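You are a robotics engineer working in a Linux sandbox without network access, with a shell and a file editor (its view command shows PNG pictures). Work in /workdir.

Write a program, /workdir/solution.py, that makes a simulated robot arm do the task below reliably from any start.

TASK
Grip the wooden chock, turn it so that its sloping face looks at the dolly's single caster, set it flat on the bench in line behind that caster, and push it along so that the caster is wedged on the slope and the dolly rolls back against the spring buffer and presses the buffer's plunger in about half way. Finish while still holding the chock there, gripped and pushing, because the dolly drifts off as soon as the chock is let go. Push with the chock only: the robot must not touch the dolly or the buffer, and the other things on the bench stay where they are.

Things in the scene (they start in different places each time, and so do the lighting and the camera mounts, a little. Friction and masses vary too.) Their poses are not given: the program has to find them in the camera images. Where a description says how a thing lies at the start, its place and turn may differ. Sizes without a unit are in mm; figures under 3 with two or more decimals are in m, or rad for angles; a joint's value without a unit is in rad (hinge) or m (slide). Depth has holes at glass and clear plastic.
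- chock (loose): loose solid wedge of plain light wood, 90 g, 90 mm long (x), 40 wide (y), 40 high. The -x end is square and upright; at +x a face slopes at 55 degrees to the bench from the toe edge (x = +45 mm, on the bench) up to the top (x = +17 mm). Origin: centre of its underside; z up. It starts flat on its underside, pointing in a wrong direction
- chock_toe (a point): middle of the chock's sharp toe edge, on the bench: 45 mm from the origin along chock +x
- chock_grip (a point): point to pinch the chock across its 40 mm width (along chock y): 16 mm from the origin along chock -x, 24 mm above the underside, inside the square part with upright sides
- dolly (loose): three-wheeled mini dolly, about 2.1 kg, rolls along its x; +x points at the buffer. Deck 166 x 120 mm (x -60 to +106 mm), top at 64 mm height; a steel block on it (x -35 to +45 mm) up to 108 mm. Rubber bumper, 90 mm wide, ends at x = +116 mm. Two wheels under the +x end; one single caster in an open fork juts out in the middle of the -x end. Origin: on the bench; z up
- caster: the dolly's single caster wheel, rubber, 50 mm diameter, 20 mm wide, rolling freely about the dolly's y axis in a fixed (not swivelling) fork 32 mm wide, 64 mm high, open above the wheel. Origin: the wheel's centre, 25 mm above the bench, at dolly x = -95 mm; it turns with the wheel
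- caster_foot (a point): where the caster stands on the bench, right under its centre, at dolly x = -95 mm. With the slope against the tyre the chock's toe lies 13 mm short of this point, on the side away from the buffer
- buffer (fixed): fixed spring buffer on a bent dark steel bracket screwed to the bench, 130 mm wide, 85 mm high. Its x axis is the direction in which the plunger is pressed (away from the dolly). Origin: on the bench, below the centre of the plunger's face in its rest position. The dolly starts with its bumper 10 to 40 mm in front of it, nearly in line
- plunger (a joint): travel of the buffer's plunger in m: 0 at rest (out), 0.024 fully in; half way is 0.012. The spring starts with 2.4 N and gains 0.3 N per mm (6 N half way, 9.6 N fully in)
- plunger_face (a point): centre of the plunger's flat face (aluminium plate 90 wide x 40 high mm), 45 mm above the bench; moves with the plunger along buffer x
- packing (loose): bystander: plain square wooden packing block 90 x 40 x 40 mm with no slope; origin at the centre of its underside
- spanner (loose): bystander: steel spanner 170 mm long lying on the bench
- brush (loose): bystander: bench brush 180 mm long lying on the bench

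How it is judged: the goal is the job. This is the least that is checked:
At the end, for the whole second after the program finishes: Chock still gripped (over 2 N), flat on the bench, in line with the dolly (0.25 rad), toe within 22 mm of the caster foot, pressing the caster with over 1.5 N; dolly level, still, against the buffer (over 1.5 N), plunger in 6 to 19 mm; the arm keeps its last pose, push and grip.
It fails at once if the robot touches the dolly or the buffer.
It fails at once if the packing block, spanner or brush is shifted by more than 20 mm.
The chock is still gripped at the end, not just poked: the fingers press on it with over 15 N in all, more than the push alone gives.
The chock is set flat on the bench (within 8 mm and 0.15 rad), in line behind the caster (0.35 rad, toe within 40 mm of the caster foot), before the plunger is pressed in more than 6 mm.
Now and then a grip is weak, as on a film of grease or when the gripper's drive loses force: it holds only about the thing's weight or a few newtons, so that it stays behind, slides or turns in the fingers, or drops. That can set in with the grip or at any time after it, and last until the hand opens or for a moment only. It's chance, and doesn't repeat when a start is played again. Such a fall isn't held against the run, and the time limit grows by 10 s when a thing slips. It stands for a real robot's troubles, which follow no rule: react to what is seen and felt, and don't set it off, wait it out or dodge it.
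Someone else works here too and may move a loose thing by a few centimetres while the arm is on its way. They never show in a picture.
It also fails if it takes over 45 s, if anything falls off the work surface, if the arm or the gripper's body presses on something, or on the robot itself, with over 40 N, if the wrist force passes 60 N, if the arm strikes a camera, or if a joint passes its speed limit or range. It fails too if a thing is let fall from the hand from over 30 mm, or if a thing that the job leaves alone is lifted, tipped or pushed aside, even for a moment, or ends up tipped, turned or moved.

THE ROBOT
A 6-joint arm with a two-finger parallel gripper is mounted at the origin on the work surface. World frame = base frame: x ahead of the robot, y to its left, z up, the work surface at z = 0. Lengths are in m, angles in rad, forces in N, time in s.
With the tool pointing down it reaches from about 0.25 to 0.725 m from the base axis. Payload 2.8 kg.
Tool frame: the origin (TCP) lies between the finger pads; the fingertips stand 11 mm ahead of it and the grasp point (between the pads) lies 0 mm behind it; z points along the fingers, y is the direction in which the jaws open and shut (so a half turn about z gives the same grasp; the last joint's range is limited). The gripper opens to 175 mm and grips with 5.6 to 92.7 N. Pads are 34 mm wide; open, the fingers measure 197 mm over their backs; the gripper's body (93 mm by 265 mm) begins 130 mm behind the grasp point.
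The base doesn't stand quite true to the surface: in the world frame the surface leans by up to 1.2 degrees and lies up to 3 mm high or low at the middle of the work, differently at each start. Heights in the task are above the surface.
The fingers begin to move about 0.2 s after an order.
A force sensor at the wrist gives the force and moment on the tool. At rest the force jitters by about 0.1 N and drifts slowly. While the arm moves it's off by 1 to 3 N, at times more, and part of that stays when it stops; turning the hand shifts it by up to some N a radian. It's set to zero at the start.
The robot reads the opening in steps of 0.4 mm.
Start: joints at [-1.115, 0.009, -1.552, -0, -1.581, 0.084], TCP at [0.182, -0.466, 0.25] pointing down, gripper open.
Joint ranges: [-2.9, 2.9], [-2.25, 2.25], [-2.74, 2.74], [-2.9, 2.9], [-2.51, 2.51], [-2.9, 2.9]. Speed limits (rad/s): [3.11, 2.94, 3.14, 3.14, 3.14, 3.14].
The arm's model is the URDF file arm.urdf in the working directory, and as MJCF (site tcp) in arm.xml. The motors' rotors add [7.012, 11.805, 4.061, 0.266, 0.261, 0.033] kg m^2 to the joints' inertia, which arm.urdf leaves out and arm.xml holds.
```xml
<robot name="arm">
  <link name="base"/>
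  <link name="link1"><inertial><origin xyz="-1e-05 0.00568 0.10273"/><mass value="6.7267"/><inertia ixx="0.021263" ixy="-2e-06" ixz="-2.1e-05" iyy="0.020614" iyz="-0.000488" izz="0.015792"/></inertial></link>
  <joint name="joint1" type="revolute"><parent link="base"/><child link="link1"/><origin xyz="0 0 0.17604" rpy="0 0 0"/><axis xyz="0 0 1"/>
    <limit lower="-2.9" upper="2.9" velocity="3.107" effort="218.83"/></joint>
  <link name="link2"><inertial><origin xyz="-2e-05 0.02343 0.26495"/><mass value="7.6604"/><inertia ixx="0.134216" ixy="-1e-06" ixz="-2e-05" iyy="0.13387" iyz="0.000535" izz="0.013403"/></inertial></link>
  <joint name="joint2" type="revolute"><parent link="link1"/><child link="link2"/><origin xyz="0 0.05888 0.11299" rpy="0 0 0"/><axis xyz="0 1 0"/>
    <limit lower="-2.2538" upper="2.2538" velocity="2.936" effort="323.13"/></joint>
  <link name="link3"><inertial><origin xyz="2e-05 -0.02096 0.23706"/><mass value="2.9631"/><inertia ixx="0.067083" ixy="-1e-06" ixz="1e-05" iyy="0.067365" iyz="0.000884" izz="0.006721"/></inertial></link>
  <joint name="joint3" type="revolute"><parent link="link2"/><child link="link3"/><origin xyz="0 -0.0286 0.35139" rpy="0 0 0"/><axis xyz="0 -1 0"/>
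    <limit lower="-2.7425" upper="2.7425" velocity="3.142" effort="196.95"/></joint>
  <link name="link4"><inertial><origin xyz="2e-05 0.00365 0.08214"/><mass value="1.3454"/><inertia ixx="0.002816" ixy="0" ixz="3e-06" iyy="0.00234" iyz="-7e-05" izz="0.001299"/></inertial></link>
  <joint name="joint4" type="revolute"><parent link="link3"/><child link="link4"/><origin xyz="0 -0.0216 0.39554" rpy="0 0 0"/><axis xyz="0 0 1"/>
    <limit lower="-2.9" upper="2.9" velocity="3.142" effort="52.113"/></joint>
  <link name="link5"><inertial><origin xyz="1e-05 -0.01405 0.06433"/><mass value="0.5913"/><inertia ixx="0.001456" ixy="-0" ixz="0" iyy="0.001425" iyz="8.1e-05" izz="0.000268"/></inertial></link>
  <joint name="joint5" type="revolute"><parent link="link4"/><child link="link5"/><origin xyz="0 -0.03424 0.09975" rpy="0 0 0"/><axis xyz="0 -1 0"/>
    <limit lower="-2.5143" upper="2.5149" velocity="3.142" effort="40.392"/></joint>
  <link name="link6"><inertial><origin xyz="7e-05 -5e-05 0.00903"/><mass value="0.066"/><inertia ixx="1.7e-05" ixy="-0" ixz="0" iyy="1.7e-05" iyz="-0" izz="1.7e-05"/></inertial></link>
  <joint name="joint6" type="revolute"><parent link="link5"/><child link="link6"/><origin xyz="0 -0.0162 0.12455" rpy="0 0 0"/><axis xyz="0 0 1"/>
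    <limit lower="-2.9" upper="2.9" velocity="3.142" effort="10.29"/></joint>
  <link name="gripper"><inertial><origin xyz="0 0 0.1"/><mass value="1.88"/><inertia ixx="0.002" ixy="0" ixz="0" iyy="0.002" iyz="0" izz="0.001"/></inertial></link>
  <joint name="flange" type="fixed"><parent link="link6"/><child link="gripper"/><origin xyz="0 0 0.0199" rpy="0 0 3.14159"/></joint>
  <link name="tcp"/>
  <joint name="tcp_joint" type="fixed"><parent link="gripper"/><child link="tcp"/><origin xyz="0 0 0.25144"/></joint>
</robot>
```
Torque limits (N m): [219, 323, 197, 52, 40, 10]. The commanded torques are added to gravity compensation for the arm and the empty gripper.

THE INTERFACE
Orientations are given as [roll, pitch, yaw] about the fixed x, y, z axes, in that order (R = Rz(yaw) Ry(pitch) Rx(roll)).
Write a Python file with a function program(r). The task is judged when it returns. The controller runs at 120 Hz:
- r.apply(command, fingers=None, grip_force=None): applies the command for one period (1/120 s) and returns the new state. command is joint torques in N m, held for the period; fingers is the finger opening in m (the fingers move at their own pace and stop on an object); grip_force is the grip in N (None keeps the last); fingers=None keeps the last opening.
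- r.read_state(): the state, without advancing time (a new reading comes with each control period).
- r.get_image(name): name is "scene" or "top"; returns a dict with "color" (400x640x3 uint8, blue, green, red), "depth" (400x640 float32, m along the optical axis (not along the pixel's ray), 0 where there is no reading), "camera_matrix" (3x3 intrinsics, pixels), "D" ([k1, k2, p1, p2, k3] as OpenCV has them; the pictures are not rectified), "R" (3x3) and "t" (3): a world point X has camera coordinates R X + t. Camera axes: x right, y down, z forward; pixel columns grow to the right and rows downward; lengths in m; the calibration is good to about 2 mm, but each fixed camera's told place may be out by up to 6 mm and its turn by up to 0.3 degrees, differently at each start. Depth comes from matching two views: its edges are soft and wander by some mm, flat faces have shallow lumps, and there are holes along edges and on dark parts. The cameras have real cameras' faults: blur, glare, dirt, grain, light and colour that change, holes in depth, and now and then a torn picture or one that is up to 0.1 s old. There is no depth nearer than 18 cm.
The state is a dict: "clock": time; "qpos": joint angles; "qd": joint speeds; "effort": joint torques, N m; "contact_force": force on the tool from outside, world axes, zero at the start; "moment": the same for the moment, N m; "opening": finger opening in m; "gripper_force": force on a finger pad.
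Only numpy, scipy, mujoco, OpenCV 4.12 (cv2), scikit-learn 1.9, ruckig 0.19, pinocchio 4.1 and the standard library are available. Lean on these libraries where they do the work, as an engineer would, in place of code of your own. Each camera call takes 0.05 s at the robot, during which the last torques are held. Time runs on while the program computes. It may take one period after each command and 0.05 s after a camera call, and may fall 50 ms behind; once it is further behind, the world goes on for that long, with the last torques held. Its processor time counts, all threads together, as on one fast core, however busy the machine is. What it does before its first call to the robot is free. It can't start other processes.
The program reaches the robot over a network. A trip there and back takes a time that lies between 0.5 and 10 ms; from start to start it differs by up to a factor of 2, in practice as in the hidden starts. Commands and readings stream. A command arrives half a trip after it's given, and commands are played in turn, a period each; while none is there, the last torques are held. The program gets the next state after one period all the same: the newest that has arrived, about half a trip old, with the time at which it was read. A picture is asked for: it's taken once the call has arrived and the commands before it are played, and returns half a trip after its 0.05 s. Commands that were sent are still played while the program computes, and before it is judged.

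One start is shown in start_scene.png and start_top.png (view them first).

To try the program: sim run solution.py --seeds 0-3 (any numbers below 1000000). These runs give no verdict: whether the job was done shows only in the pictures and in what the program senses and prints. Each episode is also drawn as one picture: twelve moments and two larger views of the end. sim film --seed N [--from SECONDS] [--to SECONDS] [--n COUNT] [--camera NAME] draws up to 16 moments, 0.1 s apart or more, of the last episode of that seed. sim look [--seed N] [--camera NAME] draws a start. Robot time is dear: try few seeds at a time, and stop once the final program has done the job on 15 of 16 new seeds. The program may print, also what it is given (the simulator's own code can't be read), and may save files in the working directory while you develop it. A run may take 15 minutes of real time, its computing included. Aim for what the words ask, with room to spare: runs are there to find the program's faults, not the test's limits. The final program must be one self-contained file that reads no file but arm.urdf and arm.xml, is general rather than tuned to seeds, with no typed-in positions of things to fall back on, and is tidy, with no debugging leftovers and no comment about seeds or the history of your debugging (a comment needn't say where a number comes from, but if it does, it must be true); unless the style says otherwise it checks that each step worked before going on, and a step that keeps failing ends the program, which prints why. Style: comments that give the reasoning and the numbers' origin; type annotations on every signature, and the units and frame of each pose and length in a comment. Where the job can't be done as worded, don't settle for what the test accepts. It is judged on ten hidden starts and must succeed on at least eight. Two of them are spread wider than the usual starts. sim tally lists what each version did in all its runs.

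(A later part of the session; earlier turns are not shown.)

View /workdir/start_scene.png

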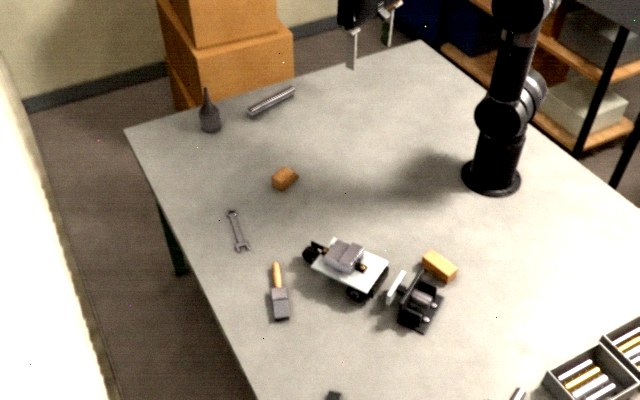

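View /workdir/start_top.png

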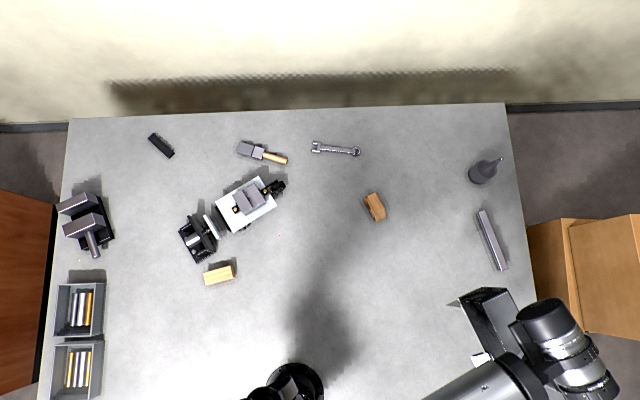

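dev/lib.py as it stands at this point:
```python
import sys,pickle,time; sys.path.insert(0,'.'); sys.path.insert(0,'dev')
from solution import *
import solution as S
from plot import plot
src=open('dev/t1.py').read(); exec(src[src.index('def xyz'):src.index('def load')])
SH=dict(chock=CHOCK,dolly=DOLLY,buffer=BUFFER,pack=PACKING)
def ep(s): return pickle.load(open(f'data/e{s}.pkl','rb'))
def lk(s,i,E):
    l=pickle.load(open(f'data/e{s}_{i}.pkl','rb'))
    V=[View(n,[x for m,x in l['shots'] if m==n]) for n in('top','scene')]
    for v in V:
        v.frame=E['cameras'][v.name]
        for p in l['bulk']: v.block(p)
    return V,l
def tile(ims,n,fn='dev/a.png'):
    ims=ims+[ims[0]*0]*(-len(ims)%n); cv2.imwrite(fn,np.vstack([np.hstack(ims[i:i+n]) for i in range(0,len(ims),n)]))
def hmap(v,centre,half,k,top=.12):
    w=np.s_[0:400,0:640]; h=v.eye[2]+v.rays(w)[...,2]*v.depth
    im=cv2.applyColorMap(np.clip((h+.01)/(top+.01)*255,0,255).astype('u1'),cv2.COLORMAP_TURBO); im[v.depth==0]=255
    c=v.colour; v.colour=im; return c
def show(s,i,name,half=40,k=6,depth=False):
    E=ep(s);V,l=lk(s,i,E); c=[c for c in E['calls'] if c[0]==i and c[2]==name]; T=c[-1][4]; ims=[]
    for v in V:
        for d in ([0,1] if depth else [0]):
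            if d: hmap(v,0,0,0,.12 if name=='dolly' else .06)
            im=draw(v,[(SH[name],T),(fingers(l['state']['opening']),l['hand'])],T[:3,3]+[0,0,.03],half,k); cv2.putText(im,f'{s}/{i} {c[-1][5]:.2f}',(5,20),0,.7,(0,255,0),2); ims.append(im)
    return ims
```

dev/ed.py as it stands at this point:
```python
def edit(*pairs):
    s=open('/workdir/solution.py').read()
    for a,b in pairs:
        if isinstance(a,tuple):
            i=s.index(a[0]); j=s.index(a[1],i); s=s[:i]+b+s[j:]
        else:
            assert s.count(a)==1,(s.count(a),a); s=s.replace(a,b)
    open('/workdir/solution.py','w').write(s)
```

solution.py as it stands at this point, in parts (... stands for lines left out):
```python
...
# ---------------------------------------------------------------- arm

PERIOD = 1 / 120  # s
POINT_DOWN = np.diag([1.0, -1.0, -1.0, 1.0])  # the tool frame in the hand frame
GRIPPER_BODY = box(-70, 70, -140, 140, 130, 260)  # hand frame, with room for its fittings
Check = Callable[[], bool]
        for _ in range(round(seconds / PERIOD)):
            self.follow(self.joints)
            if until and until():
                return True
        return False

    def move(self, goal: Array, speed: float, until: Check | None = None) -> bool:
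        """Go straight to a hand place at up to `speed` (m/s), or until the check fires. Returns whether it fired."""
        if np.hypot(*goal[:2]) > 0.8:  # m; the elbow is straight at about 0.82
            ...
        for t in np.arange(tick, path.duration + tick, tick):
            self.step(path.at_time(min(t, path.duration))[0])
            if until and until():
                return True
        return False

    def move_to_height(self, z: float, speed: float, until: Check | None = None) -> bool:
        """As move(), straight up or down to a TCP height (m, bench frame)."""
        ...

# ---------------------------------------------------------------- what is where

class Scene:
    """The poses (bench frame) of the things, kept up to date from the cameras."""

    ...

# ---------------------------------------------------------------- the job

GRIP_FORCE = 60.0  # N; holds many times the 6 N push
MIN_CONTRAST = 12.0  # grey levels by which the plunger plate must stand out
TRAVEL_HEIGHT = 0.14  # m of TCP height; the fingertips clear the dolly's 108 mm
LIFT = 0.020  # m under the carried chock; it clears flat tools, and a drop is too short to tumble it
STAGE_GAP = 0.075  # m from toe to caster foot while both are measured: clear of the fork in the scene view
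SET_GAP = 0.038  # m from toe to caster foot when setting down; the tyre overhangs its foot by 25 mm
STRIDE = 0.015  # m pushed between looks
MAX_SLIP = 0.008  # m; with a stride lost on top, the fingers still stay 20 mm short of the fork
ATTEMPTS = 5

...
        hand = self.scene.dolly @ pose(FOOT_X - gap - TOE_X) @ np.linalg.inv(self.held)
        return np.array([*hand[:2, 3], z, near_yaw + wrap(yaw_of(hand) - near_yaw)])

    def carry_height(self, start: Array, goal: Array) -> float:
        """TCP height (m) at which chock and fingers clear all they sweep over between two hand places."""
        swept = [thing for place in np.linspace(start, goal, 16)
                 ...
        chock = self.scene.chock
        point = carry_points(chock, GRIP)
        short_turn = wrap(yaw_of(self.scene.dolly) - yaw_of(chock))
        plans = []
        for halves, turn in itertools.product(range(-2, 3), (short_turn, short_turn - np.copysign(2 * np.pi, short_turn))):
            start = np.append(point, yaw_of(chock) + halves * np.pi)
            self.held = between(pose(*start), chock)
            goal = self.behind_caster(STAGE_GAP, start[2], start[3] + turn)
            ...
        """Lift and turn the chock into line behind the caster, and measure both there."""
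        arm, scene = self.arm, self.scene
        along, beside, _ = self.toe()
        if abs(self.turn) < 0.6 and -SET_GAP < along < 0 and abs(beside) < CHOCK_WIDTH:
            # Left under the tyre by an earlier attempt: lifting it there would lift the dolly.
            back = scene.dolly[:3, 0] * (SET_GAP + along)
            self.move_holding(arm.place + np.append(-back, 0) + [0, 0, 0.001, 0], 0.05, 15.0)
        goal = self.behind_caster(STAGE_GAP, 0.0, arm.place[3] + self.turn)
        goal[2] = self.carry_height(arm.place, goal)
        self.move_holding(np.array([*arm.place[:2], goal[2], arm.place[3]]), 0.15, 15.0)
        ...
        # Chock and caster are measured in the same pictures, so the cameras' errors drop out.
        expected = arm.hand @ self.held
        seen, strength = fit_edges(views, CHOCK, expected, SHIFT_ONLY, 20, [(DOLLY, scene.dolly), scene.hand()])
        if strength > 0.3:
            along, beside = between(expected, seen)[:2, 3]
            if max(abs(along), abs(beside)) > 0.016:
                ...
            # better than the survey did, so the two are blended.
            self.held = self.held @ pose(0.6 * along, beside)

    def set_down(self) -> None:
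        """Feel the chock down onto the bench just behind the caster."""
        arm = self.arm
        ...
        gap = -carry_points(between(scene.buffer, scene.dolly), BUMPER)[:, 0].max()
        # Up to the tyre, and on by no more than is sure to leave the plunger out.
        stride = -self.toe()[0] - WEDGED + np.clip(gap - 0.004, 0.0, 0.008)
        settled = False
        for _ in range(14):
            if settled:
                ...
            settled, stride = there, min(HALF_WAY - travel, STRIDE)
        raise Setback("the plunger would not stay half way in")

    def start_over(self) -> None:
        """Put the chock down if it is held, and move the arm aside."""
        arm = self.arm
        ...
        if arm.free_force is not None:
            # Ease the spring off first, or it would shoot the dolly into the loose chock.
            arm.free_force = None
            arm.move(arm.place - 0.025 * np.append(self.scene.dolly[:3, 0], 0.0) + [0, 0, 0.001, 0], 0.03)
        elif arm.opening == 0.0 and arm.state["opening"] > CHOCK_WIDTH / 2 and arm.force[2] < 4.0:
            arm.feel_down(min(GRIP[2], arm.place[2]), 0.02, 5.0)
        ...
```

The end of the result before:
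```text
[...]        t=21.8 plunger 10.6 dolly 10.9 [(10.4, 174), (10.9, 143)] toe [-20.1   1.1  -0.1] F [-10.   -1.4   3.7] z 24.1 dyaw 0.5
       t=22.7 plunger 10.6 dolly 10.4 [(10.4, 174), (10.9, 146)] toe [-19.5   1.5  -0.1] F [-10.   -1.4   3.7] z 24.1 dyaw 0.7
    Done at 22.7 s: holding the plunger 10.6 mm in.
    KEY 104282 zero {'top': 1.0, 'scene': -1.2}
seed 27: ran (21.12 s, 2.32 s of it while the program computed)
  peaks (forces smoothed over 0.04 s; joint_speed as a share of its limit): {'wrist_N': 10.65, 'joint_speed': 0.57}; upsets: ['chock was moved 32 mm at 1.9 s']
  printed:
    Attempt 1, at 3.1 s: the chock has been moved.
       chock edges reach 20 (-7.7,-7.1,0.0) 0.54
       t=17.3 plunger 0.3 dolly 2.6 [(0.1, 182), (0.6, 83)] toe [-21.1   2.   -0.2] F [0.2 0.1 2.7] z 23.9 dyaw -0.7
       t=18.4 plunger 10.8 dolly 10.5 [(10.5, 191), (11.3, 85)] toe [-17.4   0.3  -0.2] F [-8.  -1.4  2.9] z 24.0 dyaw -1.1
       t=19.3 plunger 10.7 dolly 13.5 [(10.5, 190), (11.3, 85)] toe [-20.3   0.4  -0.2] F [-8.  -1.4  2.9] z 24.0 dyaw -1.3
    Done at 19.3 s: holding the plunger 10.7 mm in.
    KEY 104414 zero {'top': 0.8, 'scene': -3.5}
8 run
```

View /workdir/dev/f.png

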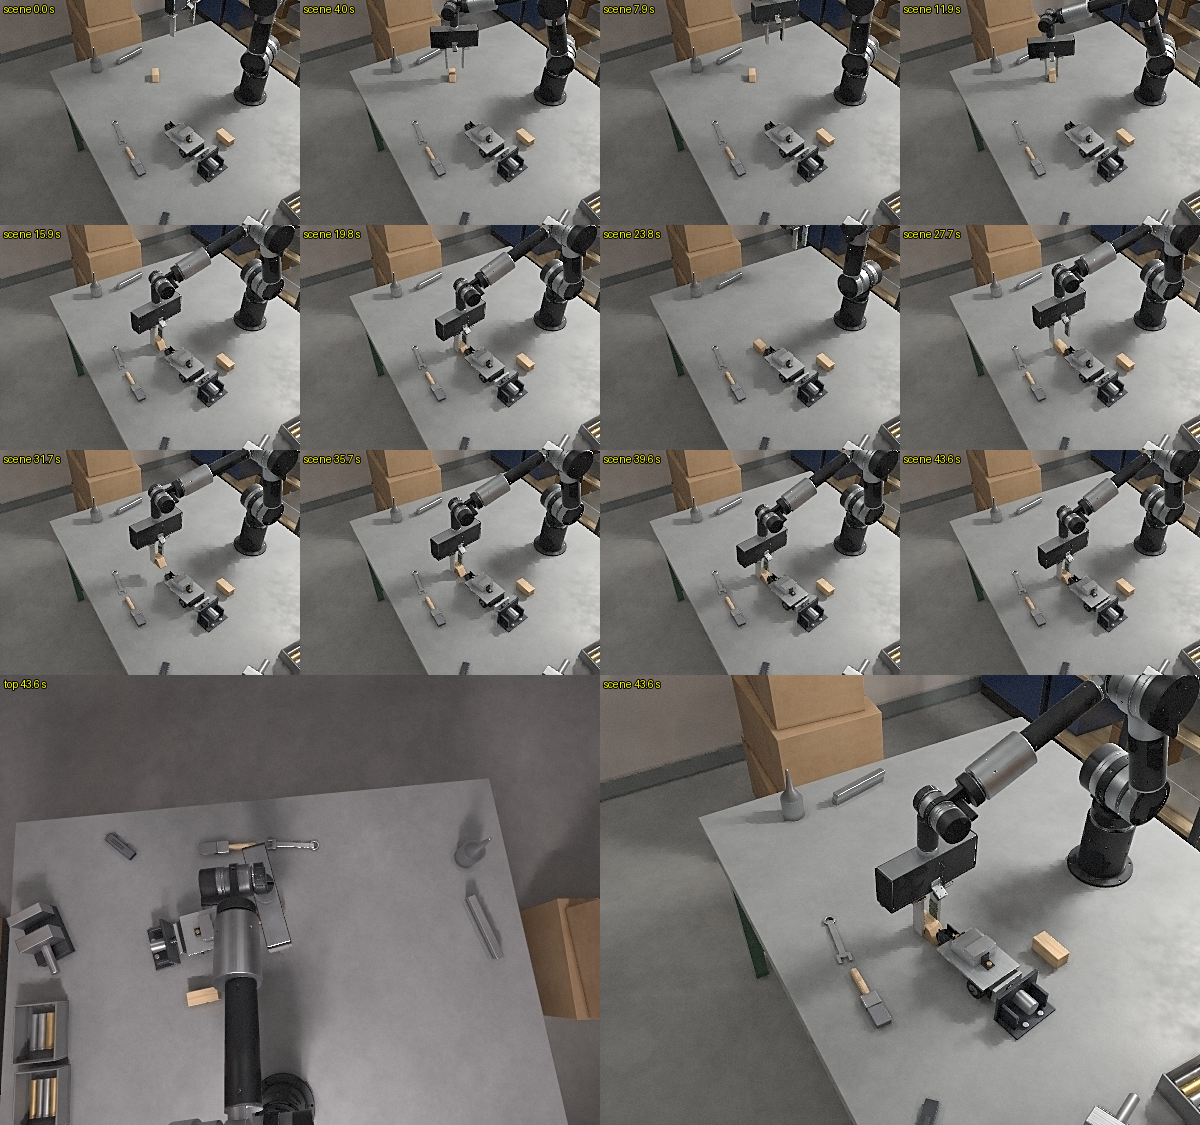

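```bash
cd /workdir; cat > dev/t11.py <<'E'
from lib import *
ims=[]
for s in (21,26,27):
    E=ep(s); ii=sorted({c[0] for c in E['calls'] if c[2]=='chock'})[-3:]
    V,l=lk(s,ii[0],E); T=[c for c in E['calls'] if c[2]=='chock' and c[0]==ii[1]][0][3]
    ims+=[draw(v,[(CHOCK,T)],T[:3,3]+[0,0,.02],30,8) for v in V]
    ims+=[show(s,ii[2],'chock',30,8)[1]]
    V,l=lk(s,E['n']-1,E); d=[c for c in E['calls'] if c[2]=='dolly'][-1][4]
    ims+=[draw(V[1],[(DOLLY,d),(fingers(.04),l['hand'])],carry_points(d,np.array([-.11,0,.04])),30,8)]
    print(s,[xyz(c[4]) for c in E['calls'] if c[2]=='dolly' and c[1]=='edge'][:3])
tile(ims,4)
E
python dev/t11.py; grep -A5 "seed 21:" dev/last.log
```

View /workdir/dev/a.png

```text
21 [array([544. ,  21.1,  46.8]), array([544.1,  21.1,  46.8]), array([545.9,  27. ,  46.8])]
26 [array([476.8,  49. , 109.4]), array([476.9,  49. , 109.4]), array([485.2,  56.5, 109.4])]
27 [array([662.8, -84.7,  88.8]), array([662.8, -84.4,  88.8]), array([658.1, -82. ,  88.8])]
seed 21: ran (15.74 s, 1.63 s of it while the program computed)
  peaks (forces smoothed over 0.04 s; joint_speed as a share of its limit): {'wrist_N': 11.56, 'joint_speed': 0.59}
  printed:
       chock edges reach 8 (2.3,-2.3,-1.1) 0.54
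       chock edges reach 36 (4.2,-2.5,0.0) 0.54
       chock edges reach 8 (0.0,-0.8,-1.6) 0.54
```

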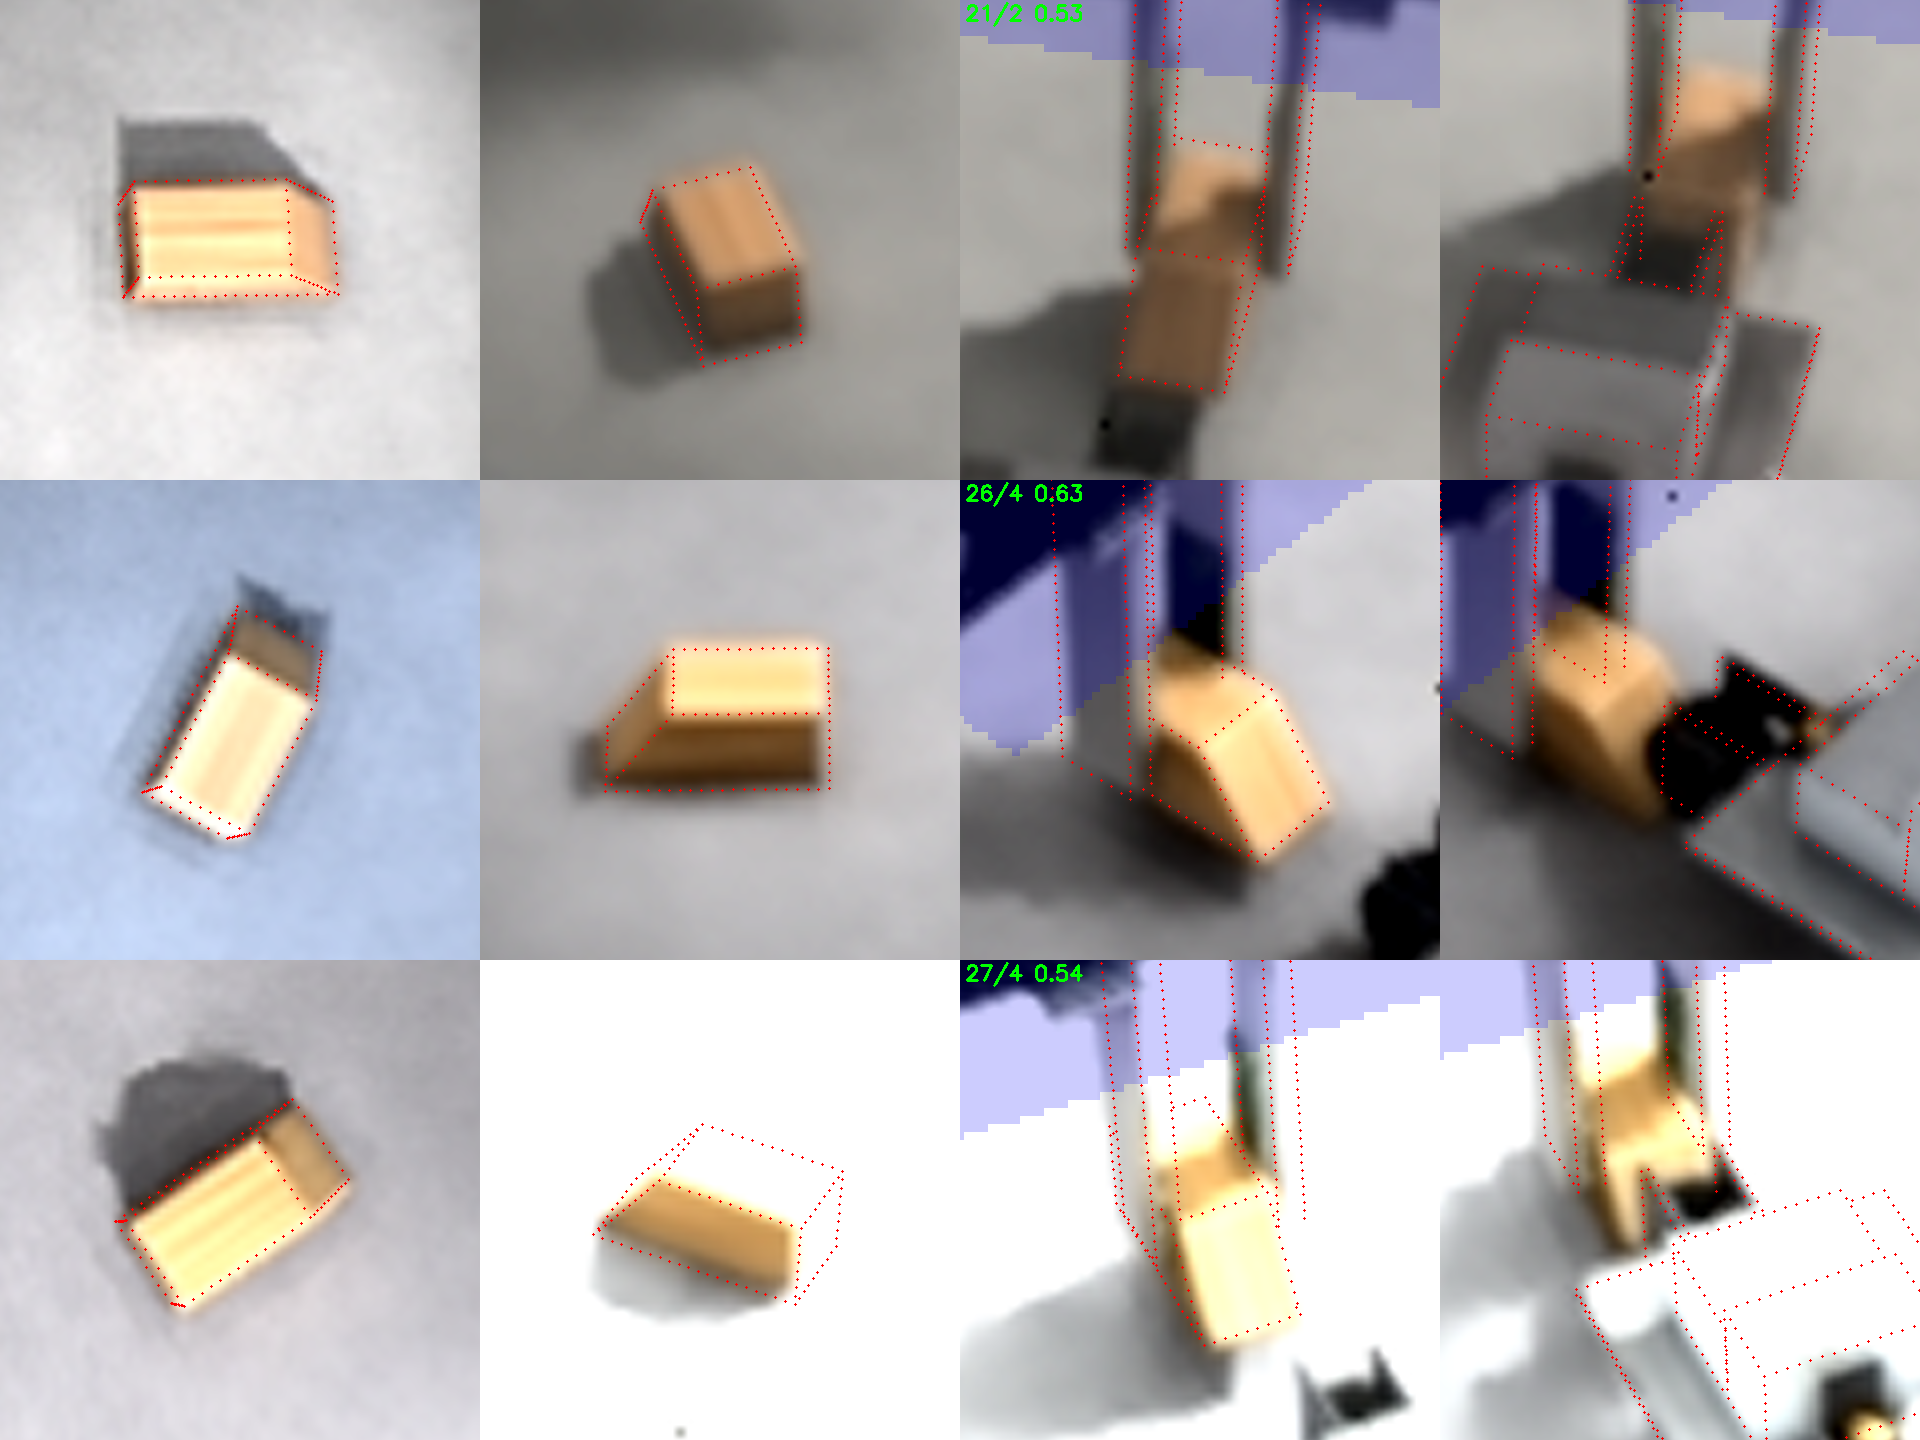

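```bash
cd /workdir/dev; python - <<'E'
from ed import edit
edit(
(('        if strength > 0.3:','    def set_down'),'''        if strength > 0.3:  # too faint to see, it is taken to sit as it was gripped
            # After a half turn the cameras' shared error shows twice, so up to 18 mm is no slip.
            if np.abs(between(expected, seen)[:2, 3]).max() > 0.018:
                raise Setback("the chock has shifted in the fingers")
            self.held = between(arm.hand, seen)

'''),
(('        if abs(self.turn) < 0.6','        goal = self.behind_caster(STAGE_GAP, 0.0'),'''        if abs(self.turn) < 0.6 and -0.055 < along < 0 and abs(beside) < CHOCK_WIDTH:
            # Left at the tyre by an earlier attempt. Lifting it there might lift the dolly, so it
            # is first drawn back to 55 mm from the foot.
            self.move_holding(self.drawn_back(0.055 + along), 0.06, 15.0)
'''),
('''    def carry_height(''','''    def drawn_back(self, distance: float) -> Array:
        """Hand place that is `distance` (m) further from the dolly along its axis, and 1 mm up."""
        return self.arm.place + [*(-distance * self.scene.dolly[:2, 0]), 0.001, 0.0]

    def carry_height('''),
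('arm.move(arm.place - 0.025 * np.append(self.scene.dolly[:3, 0], 0.0) + [0, 0, 0.001, 0], 0.03)','arm.move(self.drawn_back(0.025), 0.03)'),
(('        settled = False','    def start_over'),'''        settled, snug = False, None
        for _ in range(14):  # twice the looks that the widest gap takes
            if settled:
                arm.wait(0.4)
            else:
                self.move_holding(arm.place + stride * ahead, 0.022, 22.0)
            views = scene.look()
            scene.track_dolly(views, scene.dolly @ pose(max(self.toe()[0] + WEDGED, 0.0)))
            travel = scene.plunger(views)
            arm.wait(0.03)  # for readings newer than the pictures
            along, beside, _ = self.toe()
            if snug is None:
                # Where the toe seems to be with the slope at the tyre; the dolly may have coasted 2 mm.
                snug = min(-WEDGED, along + 0.002)
            # The toe can't get past the tyre: if it seems to, the chock has slid back in the fingers.
            if self.grip_lost() or along - snug > MAX_SLIP or abs(arm.hand[2, 3] - floor) > 0.003:
                raise Setback("the chock slipped in the fingers while pushing")
            if abs(beside) > 0.012:
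                raise Setback("the caster has run off the middle of the slope")
            there = abs(travel - HALF_WAY) < 0.002
            if there and settled:
                if (arm.free_force - arm.force) @ ahead[:3] < 1.5:
                    raise Setback("the plunger looks pressed, but no push is felt")
                return travel
            settled, stride = there, min(HALF_WAY - travel, STRIDE)
        raise Setback("the plunger would not stay half way in")

'''),
('# m; with a stride lost on top, the fingers still stay 20 mm short of the fork','# m; with a stride lost on top, that is half the 46 mm from the fingers to the fork'),
('''        for halves, turn in itertools.product(range(-2, 3), (short_turn, short_turn - np.copysign(2 * np.pi, short_turn))):
''','''        long_turn = short_turn - np.copysign(2 * np.pi, short_turn)
        for halves, turn in itertools.product(range(-2, 3), (short_turn, long_turn)):
'''),
('''        plans = []
        long_turn = short_turn - np.copysign(2 * np.pi, short_turn)
''','''        long_turn = short_turn - np.copysign(2 * np.pi, short_turn)
        plans = []
'''),
('''GRIP_FORCE = 60.0  # N; holds many times the 6 N push
MIN_CONTRAST = 12.0  # grey levels by which the plunger plate must stand out
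''',''),
('''POINT_DOWN =''','''GRIP_FORCE = 60.0  # N; holds many times the 6 N push
POINT_DOWN ='''),
('''class Scene:''','''MIN_CONTRAST = 12.0  # grey levels by which the plunger's plate must stand out to be believed


class Scene:'''),
('''        return True
        return False

    def move(''','''        return True
        return False

    def move('''),
)
E
cd ..; awk 'length>120{print FILENAME": "FNR}' solution.py; cat solution.py
```

```text
"""Wedge a dolly's caster with a wooden chock and push the dolly half way into its spring buffer.

Outline: find dolly, buffer and chock by fitting their shapes to both cameras' pictures; grip the
chock; carry it low to a place behind the caster; feel it down onto the bench; push in short
steps, reading the plunger in the pictures after each. Every step is checked. After a setback the
chock is put down and the job starts again from a fresh look.

Units are m, rad, N and s, except that shapes are written down in mm. Poses are 4x4 matrices.
Unless said otherwise they are in the bench frame: the world frame, tilted and raised a little so
that the bench, as the cameras measure it, is z = 0.
"""
from __future__ import annotations

import itertools
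from collections.abc import Callable, Sequence
from typing import Any

import cv2
import mujoco
import numpy as np
from ruckig import InputParameter, Ruckig, Synchronization, Trajectory
from scipy.optimize import least_squares
from scipy.spatial import ConvexHull
from scipy.spatial.transform import Rotation

Array = np.ndarray
cv2.setNumThreads(1)


class Setback(Exception):
    """A step did not work; starting again from a fresh look may cure it."""


# ---------------------------------------------------------------- geometry

def pose(x: float = 0.0, y: float = 0.0, z: float = 0.0, yaw: float = 0.0) -> Array:
    """Pose in its parent frame: a shift (m), then a turn (rad) about z."""
    c, s = np.cos(yaw), np.sin(yaw)
    return np.array([[c, -s, 0, x], [s, c, 0, y], [0, 0, 1, z], [0, 0, 0, 1.0]])


def carry_points(frame: Array, points: Array) -> Array:
    """Points (..., 3; m) given in `frame`, expressed in that frame's parent."""
    return points @ frame[:3, :3].T + frame[:3, 3]


def between(a: Array, b: Array) -> Array:
    """Pose b expressed in the frame a."""
    return np.linalg.inv(a) @ b


def yaw_of(frame: Array) -> float:
    """Heading (rad) of a frame's x axis about the parent's z."""
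    return float(np.arctan2(frame[1, 0], frame[0, 0]))


def bearing(point: Array) -> float:
    """Direction (rad about z) in which a point (x, y, ...; m) lies from the robot's base."""
    return float(np.arctan2(point[1], point[0]))


def wrap(angle: float) -> float:
    """The angle (rad) brought into -pi..pi."""
    return (angle + np.pi) % (2 * np.pi) - np.pi


def differs(a: Array, b: Array) -> bool:
    """Whether two poses on the bench are further apart than the cameras' noise: 8 mm or 0.17 rad."""
    change = between(a, b)
    return bool(np.hypot(*change[:2, 3]) > 0.008 or abs(yaw_of(change)) > 0.17)


class Prism:
    """Convex solid: an (x, z) outline drawn out from y0 to y1, in mm in its thing's frame; kept in m."""

    def __init__(self, outline: Sequence[Sequence[float]], y0: float, y1: float, sharp: bool = True) -> None:
        n = len(outline)
        self.corners = np.array([(x, y, z) for y in (y0, y1) for x, z in outline]) / 1000
        self.planes = np.unique(ConvexHull(self.corners).equations.round(7), axis=0)
        pairs = [p for i in range(n) for p in ((i, (i + 1) % n), (n + i, n + (i + 1) % n), (i, n + i))]
        # Only sharp, well known outlines are looked for in the colour pictures.
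        self.edges = self.corners[np.array(pairs)] if sharp else np.empty((0, 2, 3))

    def hit(self, eye: Array, rays: Array) -> Array:
        """Smallest s at which eye + s * ray is inside the solid (own frame); inf for a miss."""
        rate = self.planes[:, :3].astype(np.float32) @ rays.T.astype(np.float32)
        gap = (self.planes[:, :3] @ eye + self.planes[:, 3]).astype(np.float32)
        s = -gap[:, None] / np.where(rate == 0, 1e-9, rate)
        enter = np.where(rate < 0, s, 0).max(axis=0)
        leave = np.where(rate >= 0, s, np.inf).min(axis=0)
        return np.where(enter <= leave, enter, np.inf)


def box(x0: float, x1: float, y0: float, y1: float, z0: float, z1: float, sharp: bool = True) -> Prism:
    """Upright box between the given limits (mm, thing's frame)."""
    return Prism([(x0, z0), (x1, z0), (x1, z1), (x0, z1)], y0, y1, sharp)


def wheel(x: float, y0: float, y1: float) -> Prism:
    """A 50 mm wheel standing on the bench at x, from y0 to y1 (mm, dolly frame)."""
    turn = np.arange(10) * np.pi / 5
    return Prism(np.c_[x + 25 * np.sin(turn), 25 - 25 * np.cos(turn)], y0, y1, sharp=False)


Shape = tuple[Prism, ...]
Placed = tuple[Shape, Array]  # a shape and its pose in the bench frame

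# Sizes are the task's. Those it leaves out (the steel block's width and step, the fork's length,
# the plate's thickness, the bracket's depth and so on) are estimates from the camera pictures.
CHOCK: Shape = (Prism([(-45, 0), (45, 0), (17, 40), (-45, 40)], -20, 20),)
PACKING: Shape = (box(-45, 45, -20, 20, 0, 40),)
DOLLY: Shape = (box(-60, 106, -60, 60, 61, 64), box(-35, 11, -32, 32, 64, 98), box(11, 45, -32, 32, 64, 108),
                box(-106, -60, 13, 16, 20, 64), box(-106, -60, -16, -13, 20, 64), wheel(-95, -10, 10),
                box(106, 116, -45, 45, 32, 58, sharp=False))  # the bumper's edges would be confused with the plate's
BUFFER: Shape = (box(0, 10, -45, 45, 25, 65), box(44, 50, -65, 65, 0, 85), box(50, 117, -65, 65, 0, 5),
                 box(50, 100, -15, 15, 30, 58, sharp=False), box(10, 44, -8, 8, 37, 53, sharp=False))


GRIP = np.array([-0.016, 0.0, 0.024])  # m, chock frame: where it is pinched
TOE_X = 0.045  # m, chock frame
CHOCK_WIDTH = 0.040  # m
FOOT_X = -0.095  # m, dolly frame: where the caster stands
WEDGED = 0.013  # m from toe to caster foot with the slope against the tyre
BUMPER = np.array([[0.116, -0.045, 0.0], [0.116, 0.045, 0.0]])  # m, dolly frame: its two ends
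HALF_WAY = 0.012  # m of plunger travel


def fingers(opening: float, pad: float = 0.0) -> Shape:
    """Both fingers (hand frame) at an opening (m), grown outward by `pad` (m)."""
    inner, outer, half = 500 * opening, 500 * opening + 11 + 1000 * pad, 17 + 1000 * pad
    return tuple(box(-half, half, side * inner, side * outer, -11 - 1000 * pad, 150) for side in (-1, 1))


def first_hit(things: Sequence[Placed], eye: Array, rays: Array) -> Array:
    """For rays (n, 3) from `eye` (m, bench frame): the ray parameter of the nearest thing, or inf."""
    nearest = np.full(len(rays), np.inf)
    for shape, frame in things:
        own_eye, own_rays = (eye - frame[:3, 3]) @ frame[:3, :3], rays @ frame[:3, :3]
        for part in shape:
            nearest = np.minimum(nearest, part.hit(own_eye, own_rays))
    return nearest


def corners_of(shape: Shape, frame: Array) -> Array:
    """All corners (n, 3; m) of a shape, in the parent of `frame`."""
    return carry_points(frame, np.vstack([part.corners for part in shape]))


# ---------------------------------------------------------------- vision

DEPTH_BLUR = {"top": 1.3, "scene": 3.0}  # pixels; how soft the edges of each camera's depth look
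DEPTH_WEIGHT = {"top": 1.0, "scene": 0.25}  # the scene camera's depth is much the lumpier


class View:
    """One camera's rectified picture, merged from three shots, with its pose `frame` in the bench frame."""

    def __init__(self, name: str, shots: Sequence[dict[str, Any]]) -> None:
        first = shots[0]
        self.name, self.matrix = name, np.asarray(first["camera_matrix"], float)
        self.frame = np.eye(4)
        self.frame[:3, :3], self.frame[:3, 3] = first["R"].T, -first["R"].T @ first["t"]
        rows, cols = first["depth"].shape
        maps = cv2.initUndistortRectifyMap(self.matrix, np.asarray(first["D"], float), None, self.matrix,
                                           (cols, rows), cv2.CV_32FC1)
        # The middle of three values rejects a torn picture; for depth, holes are skipped.
        a, b, c = (shot["color"] for shot in shots)
        colour = np.maximum(np.minimum(a, b), np.minimum(np.maximum(a, b), c))
        self.colour = cv2.remap(colour, *maps, cv2.INTER_LINEAR)
        depths = np.array([shot["depth"] for shot in shots])
        depth = depths.sum(axis=0) / np.maximum((depths > 0).sum(axis=0, dtype=np.float32), 1)
        self.depth = cv2.remap(depth, *maps, cv2.INTER_NEAREST)
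        # The root evens out contrast between shaded and lit parts.
        smooth = cv2.GaussianBlur(np.sqrt(self.colour.astype(np.float32) + 4), (0, 0), 0.6)
        self.slopes = [cv2.Sobel(smooth, -1, dx, 1 - dx, scale=1 / 8) for dx in (1, 0)]
        self.blocked = np.zeros((rows, cols), bool)

    @property
    def eye(self) -> Array:
        """Camera centre (m, bench frame)."""
        return self.frame[:3, 3]

    def pixels(self, points: Array) -> Array:
        """Column and row (..., 2) of points (..., 3; m, bench frame)."""
        image = (points - self.eye) @ (self.frame[:3, :3] @ self.matrix.T)
        return image[..., :2] / image[..., 2:]

    def rays(self, window: tuple[slice, slice]) -> Array:
        """Ray (bench frame) through each pixel of a window, scaled so that depth is its parameter."""
        row, col = np.mgrid[window]
        return np.dstack([col, row, np.ones_like(row)]) @ (self.frame[:3, :3] @ np.linalg.inv(self.matrix)).T

    def cloud(self, stride: int) -> Array:
        """Measured points (n, 3; m, bench frame) of every `stride`-th pixel not hidden by the robot."""
        window = np.s_[0:self.depth.shape[0]:stride, 0:self.depth.shape[1]:stride]
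        depth = self.depth[window]
        good = (depth > 0) & ~self.blocked[window]
        return self.eye + self.rays(window)[good] * depth[good][:, None]

    def block(self, points: Array) -> None:
        """Ignore the picture behind the convex hull of the points (n, 3; m, bench frame)."""
        hull = cv2.convexHull(self.pixels(points).round().astype(np.int32))
        cv2.fillConvexPoly(self.blocked.view(np.uint8), hull, 1)


def in_work_area(points: Array, margin: float = 0.0) -> Array:
    """Which points (n, 2 or 3; m) lie ahead of the base and within its reach (0.25 to 0.725 m) plus a margin."""
    radius = np.hypot(points[..., 0], points[..., 1])
    return (points[..., 0] > 0.1) & (radius > 0.25 - margin) & (radius < 0.725 + margin)


def fit_bench(points: Array) -> Array:
    """Coefficients (a, b, c) of the bench z = a x + b y + c, from a cloud (n, 3; m)."""
    points = points[in_work_area(points) & (np.abs(points[:, 2]) < 0.03)]
    design, keep = np.c_[points[:, :2], np.ones(len(points))], np.ones(len(points), bool)
    for band in (0.012, 0.007, 0.006, 0.006):  # m; closes in on about 2.5 times the depth noise
        plane = np.linalg.lstsq(design[keep], points[keep, 2], rcond=None)[0]
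        keep = np.abs(design @ plane - points[:, 2]) < band
    return plane


def plane_frame(plane: Array) -> Array:
    """Pose whose xy plane is z = a x + b y + c (m), otherwise as near to its parent as can be."""
    frame = pose(z=plane[2])
    frame[:3, :3] = Rotation.align_vectors([[-plane[0], -plane[1], 1.0]], [[0, 0, 1.0]])[0].as_matrix()
    return frame


CELL = 0.004  # m, side of a height map cell
MAP_CORNER = np.array([0.0, -0.9])  # m, bench frame
MAP_SIZE = (225, 450)  # cells along x and y: the reach plus a dolly's length


def height_map(views: Sequence[View]) -> Array:
    """Heights (m) above the bench on the map's grid; NaN where unseen. Earlier views take precedence."""
    heights = np.full(MAP_SIZE, np.nan, np.float32)
    for view in views:
        points = view.cloud(1)
        cell = ((points[:, :2] - MAP_CORNER) / CELL).round().astype(int)
        good = ((cell >= 0) & (cell < MAP_SIZE)).all(axis=1) & (np.abs(points[:, 2] - 0.06) < 0.08)
        flat = np.ravel_multi_index(cell[good].T, MAP_SIZE)
        total, count = (cv2.GaussianBlur(np.bincount(flat, w, heights.size).reshape(MAP_SIZE).astype(np.float32),
                                         (3, 3), 0.6) for w in (points[good, 2], None))
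        fill = np.isnan(heights) & (count > 0.05)
        heights[fill] = total[fill] / count[fill]
    return heights


def cell_centres() -> Array:
    """Place (rows, cols, 2; m, bench frame) of each height map cell."""
    return np.dstack(np.indices(MAP_SIZE)) * CELL + MAP_CORNER


def footprint(things: Sequence[Placed], margin: float) -> Array:
    """Height map cells under the things, grown by `margin` (m)."""
    mask = np.zeros(MAP_SIZE, np.uint8)
    for shape, frame in things:
        for part in shape:
            cell = ((carry_points(frame, part.corners)[:, :2] - MAP_CORNER) / CELL).round().astype(np.int32)
            cv2.fillConvexPoly(mask, cv2.convexHull(cell[:, ::-1].copy()), 1)
    size = 2 * round(margin / CELL) + 1
    return cv2.dilate(mask, cv2.getStructuringElement(cv2.MORPH_ELLIPSE, (size, size))) > 0


def scan(heights: Array, shape: Shape, yaws: Array, count: int) -> list[Array]:
    """Rough poses (bench frame) of the `count` places where the height map looks most like the shape."""
    outline = corners_of(shape, np.eye(4))
    half = int(np.hypot(outline[:, 0], outline[:, 1]).max() / CELL) + 4
    grid = (np.dstack(np.indices((2 * half + 1,) * 2)) - half).reshape(-1, 2) * CELL
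    lift = 100.0  # m; seen from this far up the rays are as good as parallel
    tops = lift * (1 - first_hit([(shape, np.eye(4))], np.array([0, 0, lift]), np.c_[grid, np.full(len(grid), -lift)]))
    template = np.maximum(tops, 0).reshape(2 * half + 1, -1).astype(np.float32)
    seen = np.nan_to_num(heights)
    # Squared misfit over the shape and a rim of 3 cells round it, as a share of the shape's own.
    rim = cv2.dilate((template > 0).astype(np.float32), np.ones((7, 7)))
    misfits = []
    for yaw in yaws:
        turn = cv2.getRotationMatrix2D((half, half), np.degrees(yaw), 1)
        turned, weight = (cv2.warpAffine(image, turn, image.shape) for image in (template, rim))
        misfit = cv2.filter2D(seen ** 2, -1, weight) - 2 * cv2.filter2D(seen, -1, turned)
        misfits.append(1 + misfit / (turned ** 2).sum())
    best, which, centres = np.min(misfits, axis=0), np.argmin(misfits, axis=0), cell_centres()
    best[~in_work_area(centres, 0.06)] = np.inf
    found = []
    for _ in range(count):
        cell = np.unravel_index(best.argmin(), best.shape)
        if best[cell] > 0.6:
            break
        found.append(pose(*centres[cell], yaw=yaws[which[cell]]))
        best[np.linalg.norm(centres - centres[cell], axis=2) < 0.045] = np.inf
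    return found


# Ways a fit may move a thing, in its own frame: arguments of pose(), each with the size of
# one search step in m or rad.
Freedom = dict[str, float]
SMALL_ON_BENCH: Freedom = {"x": 0.001, "y": 0.001, "yaw": 0.025}
LARGE_ON_BENCH: Freedom = {"x": 0.001, "y": 0.001, "yaw": 0.01}
SHIFT_ONLY: Freedom = {"x": 0.001, "y": 0.001}


def nudge(freedom: Freedom, steps: Array) -> Array:
    """The pose change that is so many steps along each freedom."""
    return pose(**{name: size * n for (name, size), n in zip(freedom.items(), steps)})


class DepthPatch:
    """The depth pixels round a shape's expected pose in one view, to compare renderings with."""

    def __init__(self, view: View, shape: Shape, guess: Array, others: Sequence[Placed]) -> None:
< truncated lines 311-692 >
...       chocks.append(fits[0])
        if not chocks:
            raise Setback("no chock seen lying on its underside")
        return min(chocks, key=lambda fit: fit[0])[3]

    def track_dolly(self, views: Sequence[View], guess: Array) -> None:
        """Update the dolly's pose from a guess (bench frame) that is good to a few centimetres."""
        others = [(BUFFER, self.buffer), self.hand()]
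        guess, misfit = fit_depth(views, DOLLY, guess, SHIFT_ONLY, others)
        if misfit > 0.15:
            raise Setback("the dolly is not where it was")
        self.dolly = fit_edges(views, DOLLY, guess, LARGE_ON_BENCH, 8, others)[0]

    def chock_moved(self, views: Sequence[View]) -> bool:
        """Whether the views show the chock away from its known pose.

        Under the hand mostly just the scene camera sees it, whose depth is too coarse for this.
        So its outline is looked for in colour, at the known place and up to 54 mm round it.
        """
        others = [(DOLLY, self.dolly), self.hand()]
        here, strength_here = fit_edges(views, CHOCK, self.chock, SMALL_ON_BENCH, 8, others)
        away = fit_edges(views, CHOCK, self.chock, {"x": 0.0015, "y": 0.0015}, 36, others)[0]
        away, strength_away = fit_edges(views, CHOCK, away, SMALL_ON_BENCH, 8, others)
        return differs(self.chock, away if strength_away > strength_here + 0.02 else here)

    def plunger(self, views: Sequence[View]) -> float:
        """Plunger travel (m); negative for the gap that the bumper has still to cross."""
        by_dolly = carry_points(between(self.buffer, self.dolly), BUMPER)[:, 0].max()
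        if by_dolly < -0.004:
            return float(by_dolly)
        # Near the plate it is read directly, which leaves out the errors of both poses.
        travels, weights = [], []
        for view in views:
            zero = self.plate_zero[view.name]
            travel, contrast = find_plate(view, self.buffer, by_dolly + zero)
            if contrast > MIN_CONTRAST:
                travels.append(travel - zero)
                weights.append(contrast)
        return float(np.average(travels, weights=weights) if travels else by_dolly)


# ---------------------------------------------------------------- the job

TRAVEL_HEIGHT = 0.14  # m of TCP height; the fingertips clear the dolly's 108 mm
LIFT = 0.020  # m under the carried chock; it clears flat tools, and a drop is too short to tumble it
STAGE_GAP = 0.075  # m from toe to caster foot while both are measured: clear of the fork in the scene view
SET_GAP = 0.038  # m from toe to caster foot when setting down; the tyre overhangs its foot by 25 mm
STRIDE = 0.015  # m pushed between looks
MAX_SLIP = 0.008  # m; with a stride lost on top, that is half the 46 mm from the fingers to the fork
ATTEMPTS = 5


class Job:
    """The steps of the task. Each raises Setback if its check fails."""

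    def __init__(self, arm: Arm) -> None:
        self.arm, self.scene = arm, Scene(arm)
        # TCP position (m, bench frame) for later surveys: the start, swung 0.3 rad further round
        # the base so that the arm hides none of the work.
        self.aside = carry_points(pose(yaw=np.copysign(0.3, arm.place[1])), arm.place[:3])
        self.held = np.eye(4)  # the chock's pose in the hand frame
        self.turn = 0.0  # rad by which the hand is to turn the chock
        self.doubted: Array | None = None  # chock pose (bench frame) that last looked wrong from close by

    def attempt(self) -> float:
        """Do the job once, starting with the arm aside. Returns the plunger travel (m)."""
        self.scene.survey()
        self.approach()
        self.grip()
        self.carry()
        self.set_down()
        return self.push()

    def grip_lost(self) -> bool:
        """Whether the pads have lost their force, or no longer lie flat on the chock's sides."""
        state = self.arm.state
        return state["gripper_force"] < 0.5 * GRIP_FORCE or abs(state["opening"] - CHOCK_WIDTH) > 0.003

    def move_holding(self, goal: Array, speed: float, limit: float) -> None:
        """Move with the chock to a hand place; give up if the grip goes or the force changes by `limit` (N)."""
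        before = self.arm.force.copy()
        if self.arm.move(goal, speed, lambda: self.grip_lost() or np.linalg.norm(self.arm.force - before) > limit):
            raise Setback("the grip gave way" if self.grip_lost() else "the hand met something in its way")

    def behind_caster(self, gap: float, z: float, near_yaw: float) -> Array:
        """Hand place, at height z (m), that has the chock in line with its toe `gap` (m) from the caster foot."""
        hand = self.scene.dolly @ pose(FOOT_X - gap - TOE_X) @ np.linalg.inv(self.held)
        return np.array([*hand[:2, 3], z, near_yaw + wrap(yaw_of(hand) - near_yaw)])

    def drawn_back(self, distance: float) -> Array:
        """Hand place that is `distance` (m) further from the dolly along its axis, and 1 mm up."""
        return self.arm.place + [*(-distance * self.scene.dolly[:2, 0]), 0.001, 0.0]

    def carry_height(self, start: Array, goal: Array) -> float:
        """TCP height (m) at which chock and fingers clear all they sweep over between two hand places."""
        swept = [thing for place in np.linspace(start, goal, 16)
                 for thing in ((CHOCK, pose(*place) @ self.held), (fingers(CHOCK_WIDTH), pose(*place)))]
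        return float(self.scene.obstacles[footprint(swept, 0.012)].max() + LIFT + GRIP[2])

    def plan_grasp(self) -> Array:
        """Hand place at the grip; also sets `held` and `turn`.

        Of the ways round the hand can take the chock and turn it, this picks the lowest and
        shortest that keeps the last joint in range at both ends.
        """
        chock = self.scene.chock
        point = carry_points(chock, GRIP)
        short_turn = wrap(yaw_of(self.scene.dolly) - yaw_of(chock))
        long_turn = short_turn - np.copysign(2 * np.pi, short_turn)
        plans = []
        for halves, turn in itertools.product(range(-2, 3), (short_turn, long_turn)):
            start = np.append(point, yaw_of(chock) + halves * np.pi)
            self.held = between(pose(*start), chock)
            goal = self.behind_caster(STAGE_GAP, start[2], start[3] + turn)
            # The last joint stands near bearing minus heading; 2.6 rad leaves room in its 2.9.
            if all(abs(bearing(place) - place[3]) < 2.6 for place in (start, goal)):
                cost = abs(turn) + 0.3 * abs(start[3] - self.arm.place[3]) + 60 * self.carry_height(start, goal)
                plans.append((cost, start, self.held, turn))
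        if not plans:
            raise Setback("the wrist can't turn the chock into line")
        _, start, self.held, self.turn = min(plans, key=lambda plan: plan[0])
        return start

    def approach(self) -> None:
        """Bring the open fingers down round the chock, making sure on the way that it is still there."""
        arm, scene = self.arm, self.scene
        grasp = self.plan_grasp()
        # As wide as leaves 8 mm between the fingers and the neighbours.
        room = [opening for opening in (0.085, 0.072, 0.060)
                if not scene.obstacles[footprint([(fingers(opening), pose(*grasp))], 0.008)].any()]
        if not room:
            raise Setback("no room for the fingers beside the chock")
        arm.opening = room[0]
        arm.move(np.array([*grasp[:2], TRAVEL_HEIGHT, grasp[3]]), 0.6)
        arm.move_to_height(0.09, 0.25)
        views = scene.look()
        # If the survey has just confirmed a pose that this poorer view doubted, the survey is right.
        confirmed = self.doubted is not None and not differs(self.doubted, scene.chock)
        if not confirmed and scene.chock_moved(views):
            self.doubted = scene.chock
            raise Setback("the chock has been moved")
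        dolly = scene.dolly
        scene.track_dolly(views, dolly)
        if differs(dolly, scene.dolly):  # the planned grasp and carry would be out of date
            raise Setback("the dolly has been moved")
        arm.move_to_height(0.06, 0.2)  # the fingertips are 9 mm above the chock's top
        arm.wait(0.1)
        if arm.feel_down(grasp[2], 0.035, 6.0):
            raise Setback("a finger came down on something")

    def grip(self) -> None:
        """Close on the chock and check its width and the pad force."""
        self.arm.opening = 0.0
        self.arm.wait(1.0, lambda: not self.grip_lost())
        self.arm.wait(0.15)
        if self.grip_lost():
            state = self.arm.state
            raise Setback(f"no firm grip: {state['gripper_force']:.0f} N at {1000 * state['opening']:.0f} mm")

    def toe(self) -> Array:
        """Where the held chock's toe is from the caster foot (m, dolly axes)."""
        return between(self.scene.dolly @ pose(FOOT_X), self.arm.hand @ self.held @ pose(TOE_X))[:3, 3]

    def carry(self) -> None:
        """Lift and turn the chock into line behind the caster, and measure both there."""
        arm, scene = self.arm, self.scene
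        along, beside, _ = self.toe()
        if abs(self.turn) < 0.6 and -0.055 < along < 0 and abs(beside) < CHOCK_WIDTH:
            # Left at the tyre by an earlier attempt. Lifting it there might lift the dolly, so it
            # is first drawn back to 55 mm from the foot.
            self.move_holding(self.drawn_back(0.055 + along), 0.06, 15.0)
        goal = self.behind_caster(STAGE_GAP, 0.0, arm.place[3] + self.turn)
        goal[2] = self.carry_height(arm.place, goal)
        self.move_holding(np.array([*arm.place[:2], goal[2], arm.place[3]]), 0.15, 15.0)
        self.move_holding(goal, 0.18, 15.0)
        goal[2] = GRIP[2] + LIFT
        self.move_holding(goal, 0.06, 10.0)

        views = scene.look()
        scene.track_dolly(views, scene.dolly)
        # Chock and caster are measured in the same pictures, so the cameras' errors drop out.
        expected = arm.hand @ self.held
        seen, strength = fit_edges(views, CHOCK, expected, SHIFT_ONLY, 20, [(DOLLY, scene.dolly), scene.hand()])
        if strength > 0.3:  # too faint to see, it is taken to sit as it was gripped
            # After a half turn the cameras' shared error shows twice, so up to 18 mm is no slip.
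            if np.abs(between(expected, seen)[:2, 3]).max() > 0.018:
                raise Setback("the chock has shifted in the fingers")
            self.held = between(arm.hand, seen)

    def set_down(self) -> None:
        """Feel the chock down onto the bench just behind the caster."""
        arm = self.arm
        self.move_holding(self.behind_caster(SET_GAP, arm.place[2], arm.place[3]), 0.1, 10.0)
        arm.wait(0.15)
        free = arm.force.copy()
        # It must land at the height it was picked up at, give or take the error in the bench's
        # lean. Early means it has slid or tipped in the fingers, and no force that it is sliding.
        touched = arm.feel_down(GRIP[2] + 0.005, 0.025, 5.0) or arm.feel_down(GRIP[2] - 0.005, 0.012, 5.0)
        if not touched or abs(arm.hand[2, 3] - GRIP[2]) > 0.0035 or self.grip_lost():
            raise Setback("the chock did not land flat and firm")
        arm.free_force = free
        arm.wait(0.1)

    def push(self) -> float:
        """Slide the chock along until the plunger stays half way in. Returns its travel (m)."""
        arm, scene = self.arm, self.scene
        ahead, floor = np.append(scene.dolly[:3, 0], 0.0), arm.hand[2, 3]
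        gap = -carry_points(between(scene.buffer, scene.dolly), BUMPER)[:, 0].max()
        # Up to the tyre, and on by no more than is sure to leave the plunger out.
        stride = -self.toe()[0] - WEDGED + np.clip(gap - 0.004, 0.0, 0.008)
        settled, snug = False, None
        for _ in range(14):  # twice the looks that the widest gap takes
            if settled:
                arm.wait(0.4)
            else:
                self.move_holding(arm.place + stride * ahead, 0.022, 22.0)
            views = scene.look()
            scene.track_dolly(views, scene.dolly @ pose(max(self.toe()[0] + WEDGED, 0.0)))
            travel = scene.plunger(views)
            arm.wait(0.03)  # for readings newer than the pictures
            along, beside, _ = self.toe()
            if snug is None:
                # Where the toe seems to be with the slope at the tyre; the dolly may have coasted 2 mm.
                snug = min(-WEDGED, along + 0.002)
            # The toe can't get past the tyre: if it seems to, the chock has slid back in the fingers.
            if self.grip_lost() or along - snug > MAX_SLIP or abs(arm.hand[2, 3] - floor) > 0.003:
                raise Setback("the chock slipped in the fingers while pushing")
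            if abs(beside) > 0.012:
                raise Setback("the caster has run off the middle of the slope")
            there = abs(travel - HALF_WAY) < 0.002
            if there and settled:
                if (arm.free_force - arm.force) @ ahead[:3] < 1.5:
                    raise Setback("the plunger looks pressed, but no push is felt")
                return travel
            settled, stride = there, min(HALF_WAY - travel, STRIDE)
        raise Setback("the plunger would not stay half way in")

    def start_over(self) -> None:
        """Put the chock down if it is held, and move the arm aside."""
        arm = self.arm
        arm.wait(0.15)
        if arm.free_force is not None:
            # Ease the spring off first, or it would shoot the dolly into the loose chock.
            arm.free_force = None
            arm.move(self.drawn_back(0.025), 0.03)
        elif arm.opening == 0.0 and arm.state["opening"] > CHOCK_WIDTH / 2 and arm.force[2] < 4.0:
            arm.feel_down(min(GRIP[2], arm.place[2]), 0.02, 5.0)
        if arm.opening == 0.0:
            arm.opening = max(0.060, arm.state["opening"] + 0.010)
            arm.wait(1.0, lambda: arm.state["opening"] > arm.opening - 0.003)
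        arm.move_to_height(max(TRAVEL_HEIGHT, arm.place[2]), 0.25)
        # The hand turns with the base, so the last joint stays as it is.
        arm.move(np.append(self.aside, arm.place[3] + bearing(self.aside) - bearing(arm.place)), 0.6)


def program(r: Any) -> None:
    """Do the job, starting over after each setback; say why if it keeps failing."""
    model = mujoco.MjModel.from_xml_path("arm.xml")
    model.opt.gravity[:] = 0  # the robot adds gravity compensation itself
    job = Job(Arm(r, model))
    for attempt in range(1, ATTEMPTS + 1):
        try:
            travel = job.attempt()
        except Setback as why:
            print(f"Attempt {attempt}, at {job.arm.state['clock']:.1f} s: {why}.")
            job.start_over()
        else:
            print(f"Done at {job.arm.state['clock']:.1f} s: holding the plunger {1000 * travel:.1f} mm in.")
            return
    print(f"Giving up: {ATTEMPTS} attempts failed, for the reasons above.")
```

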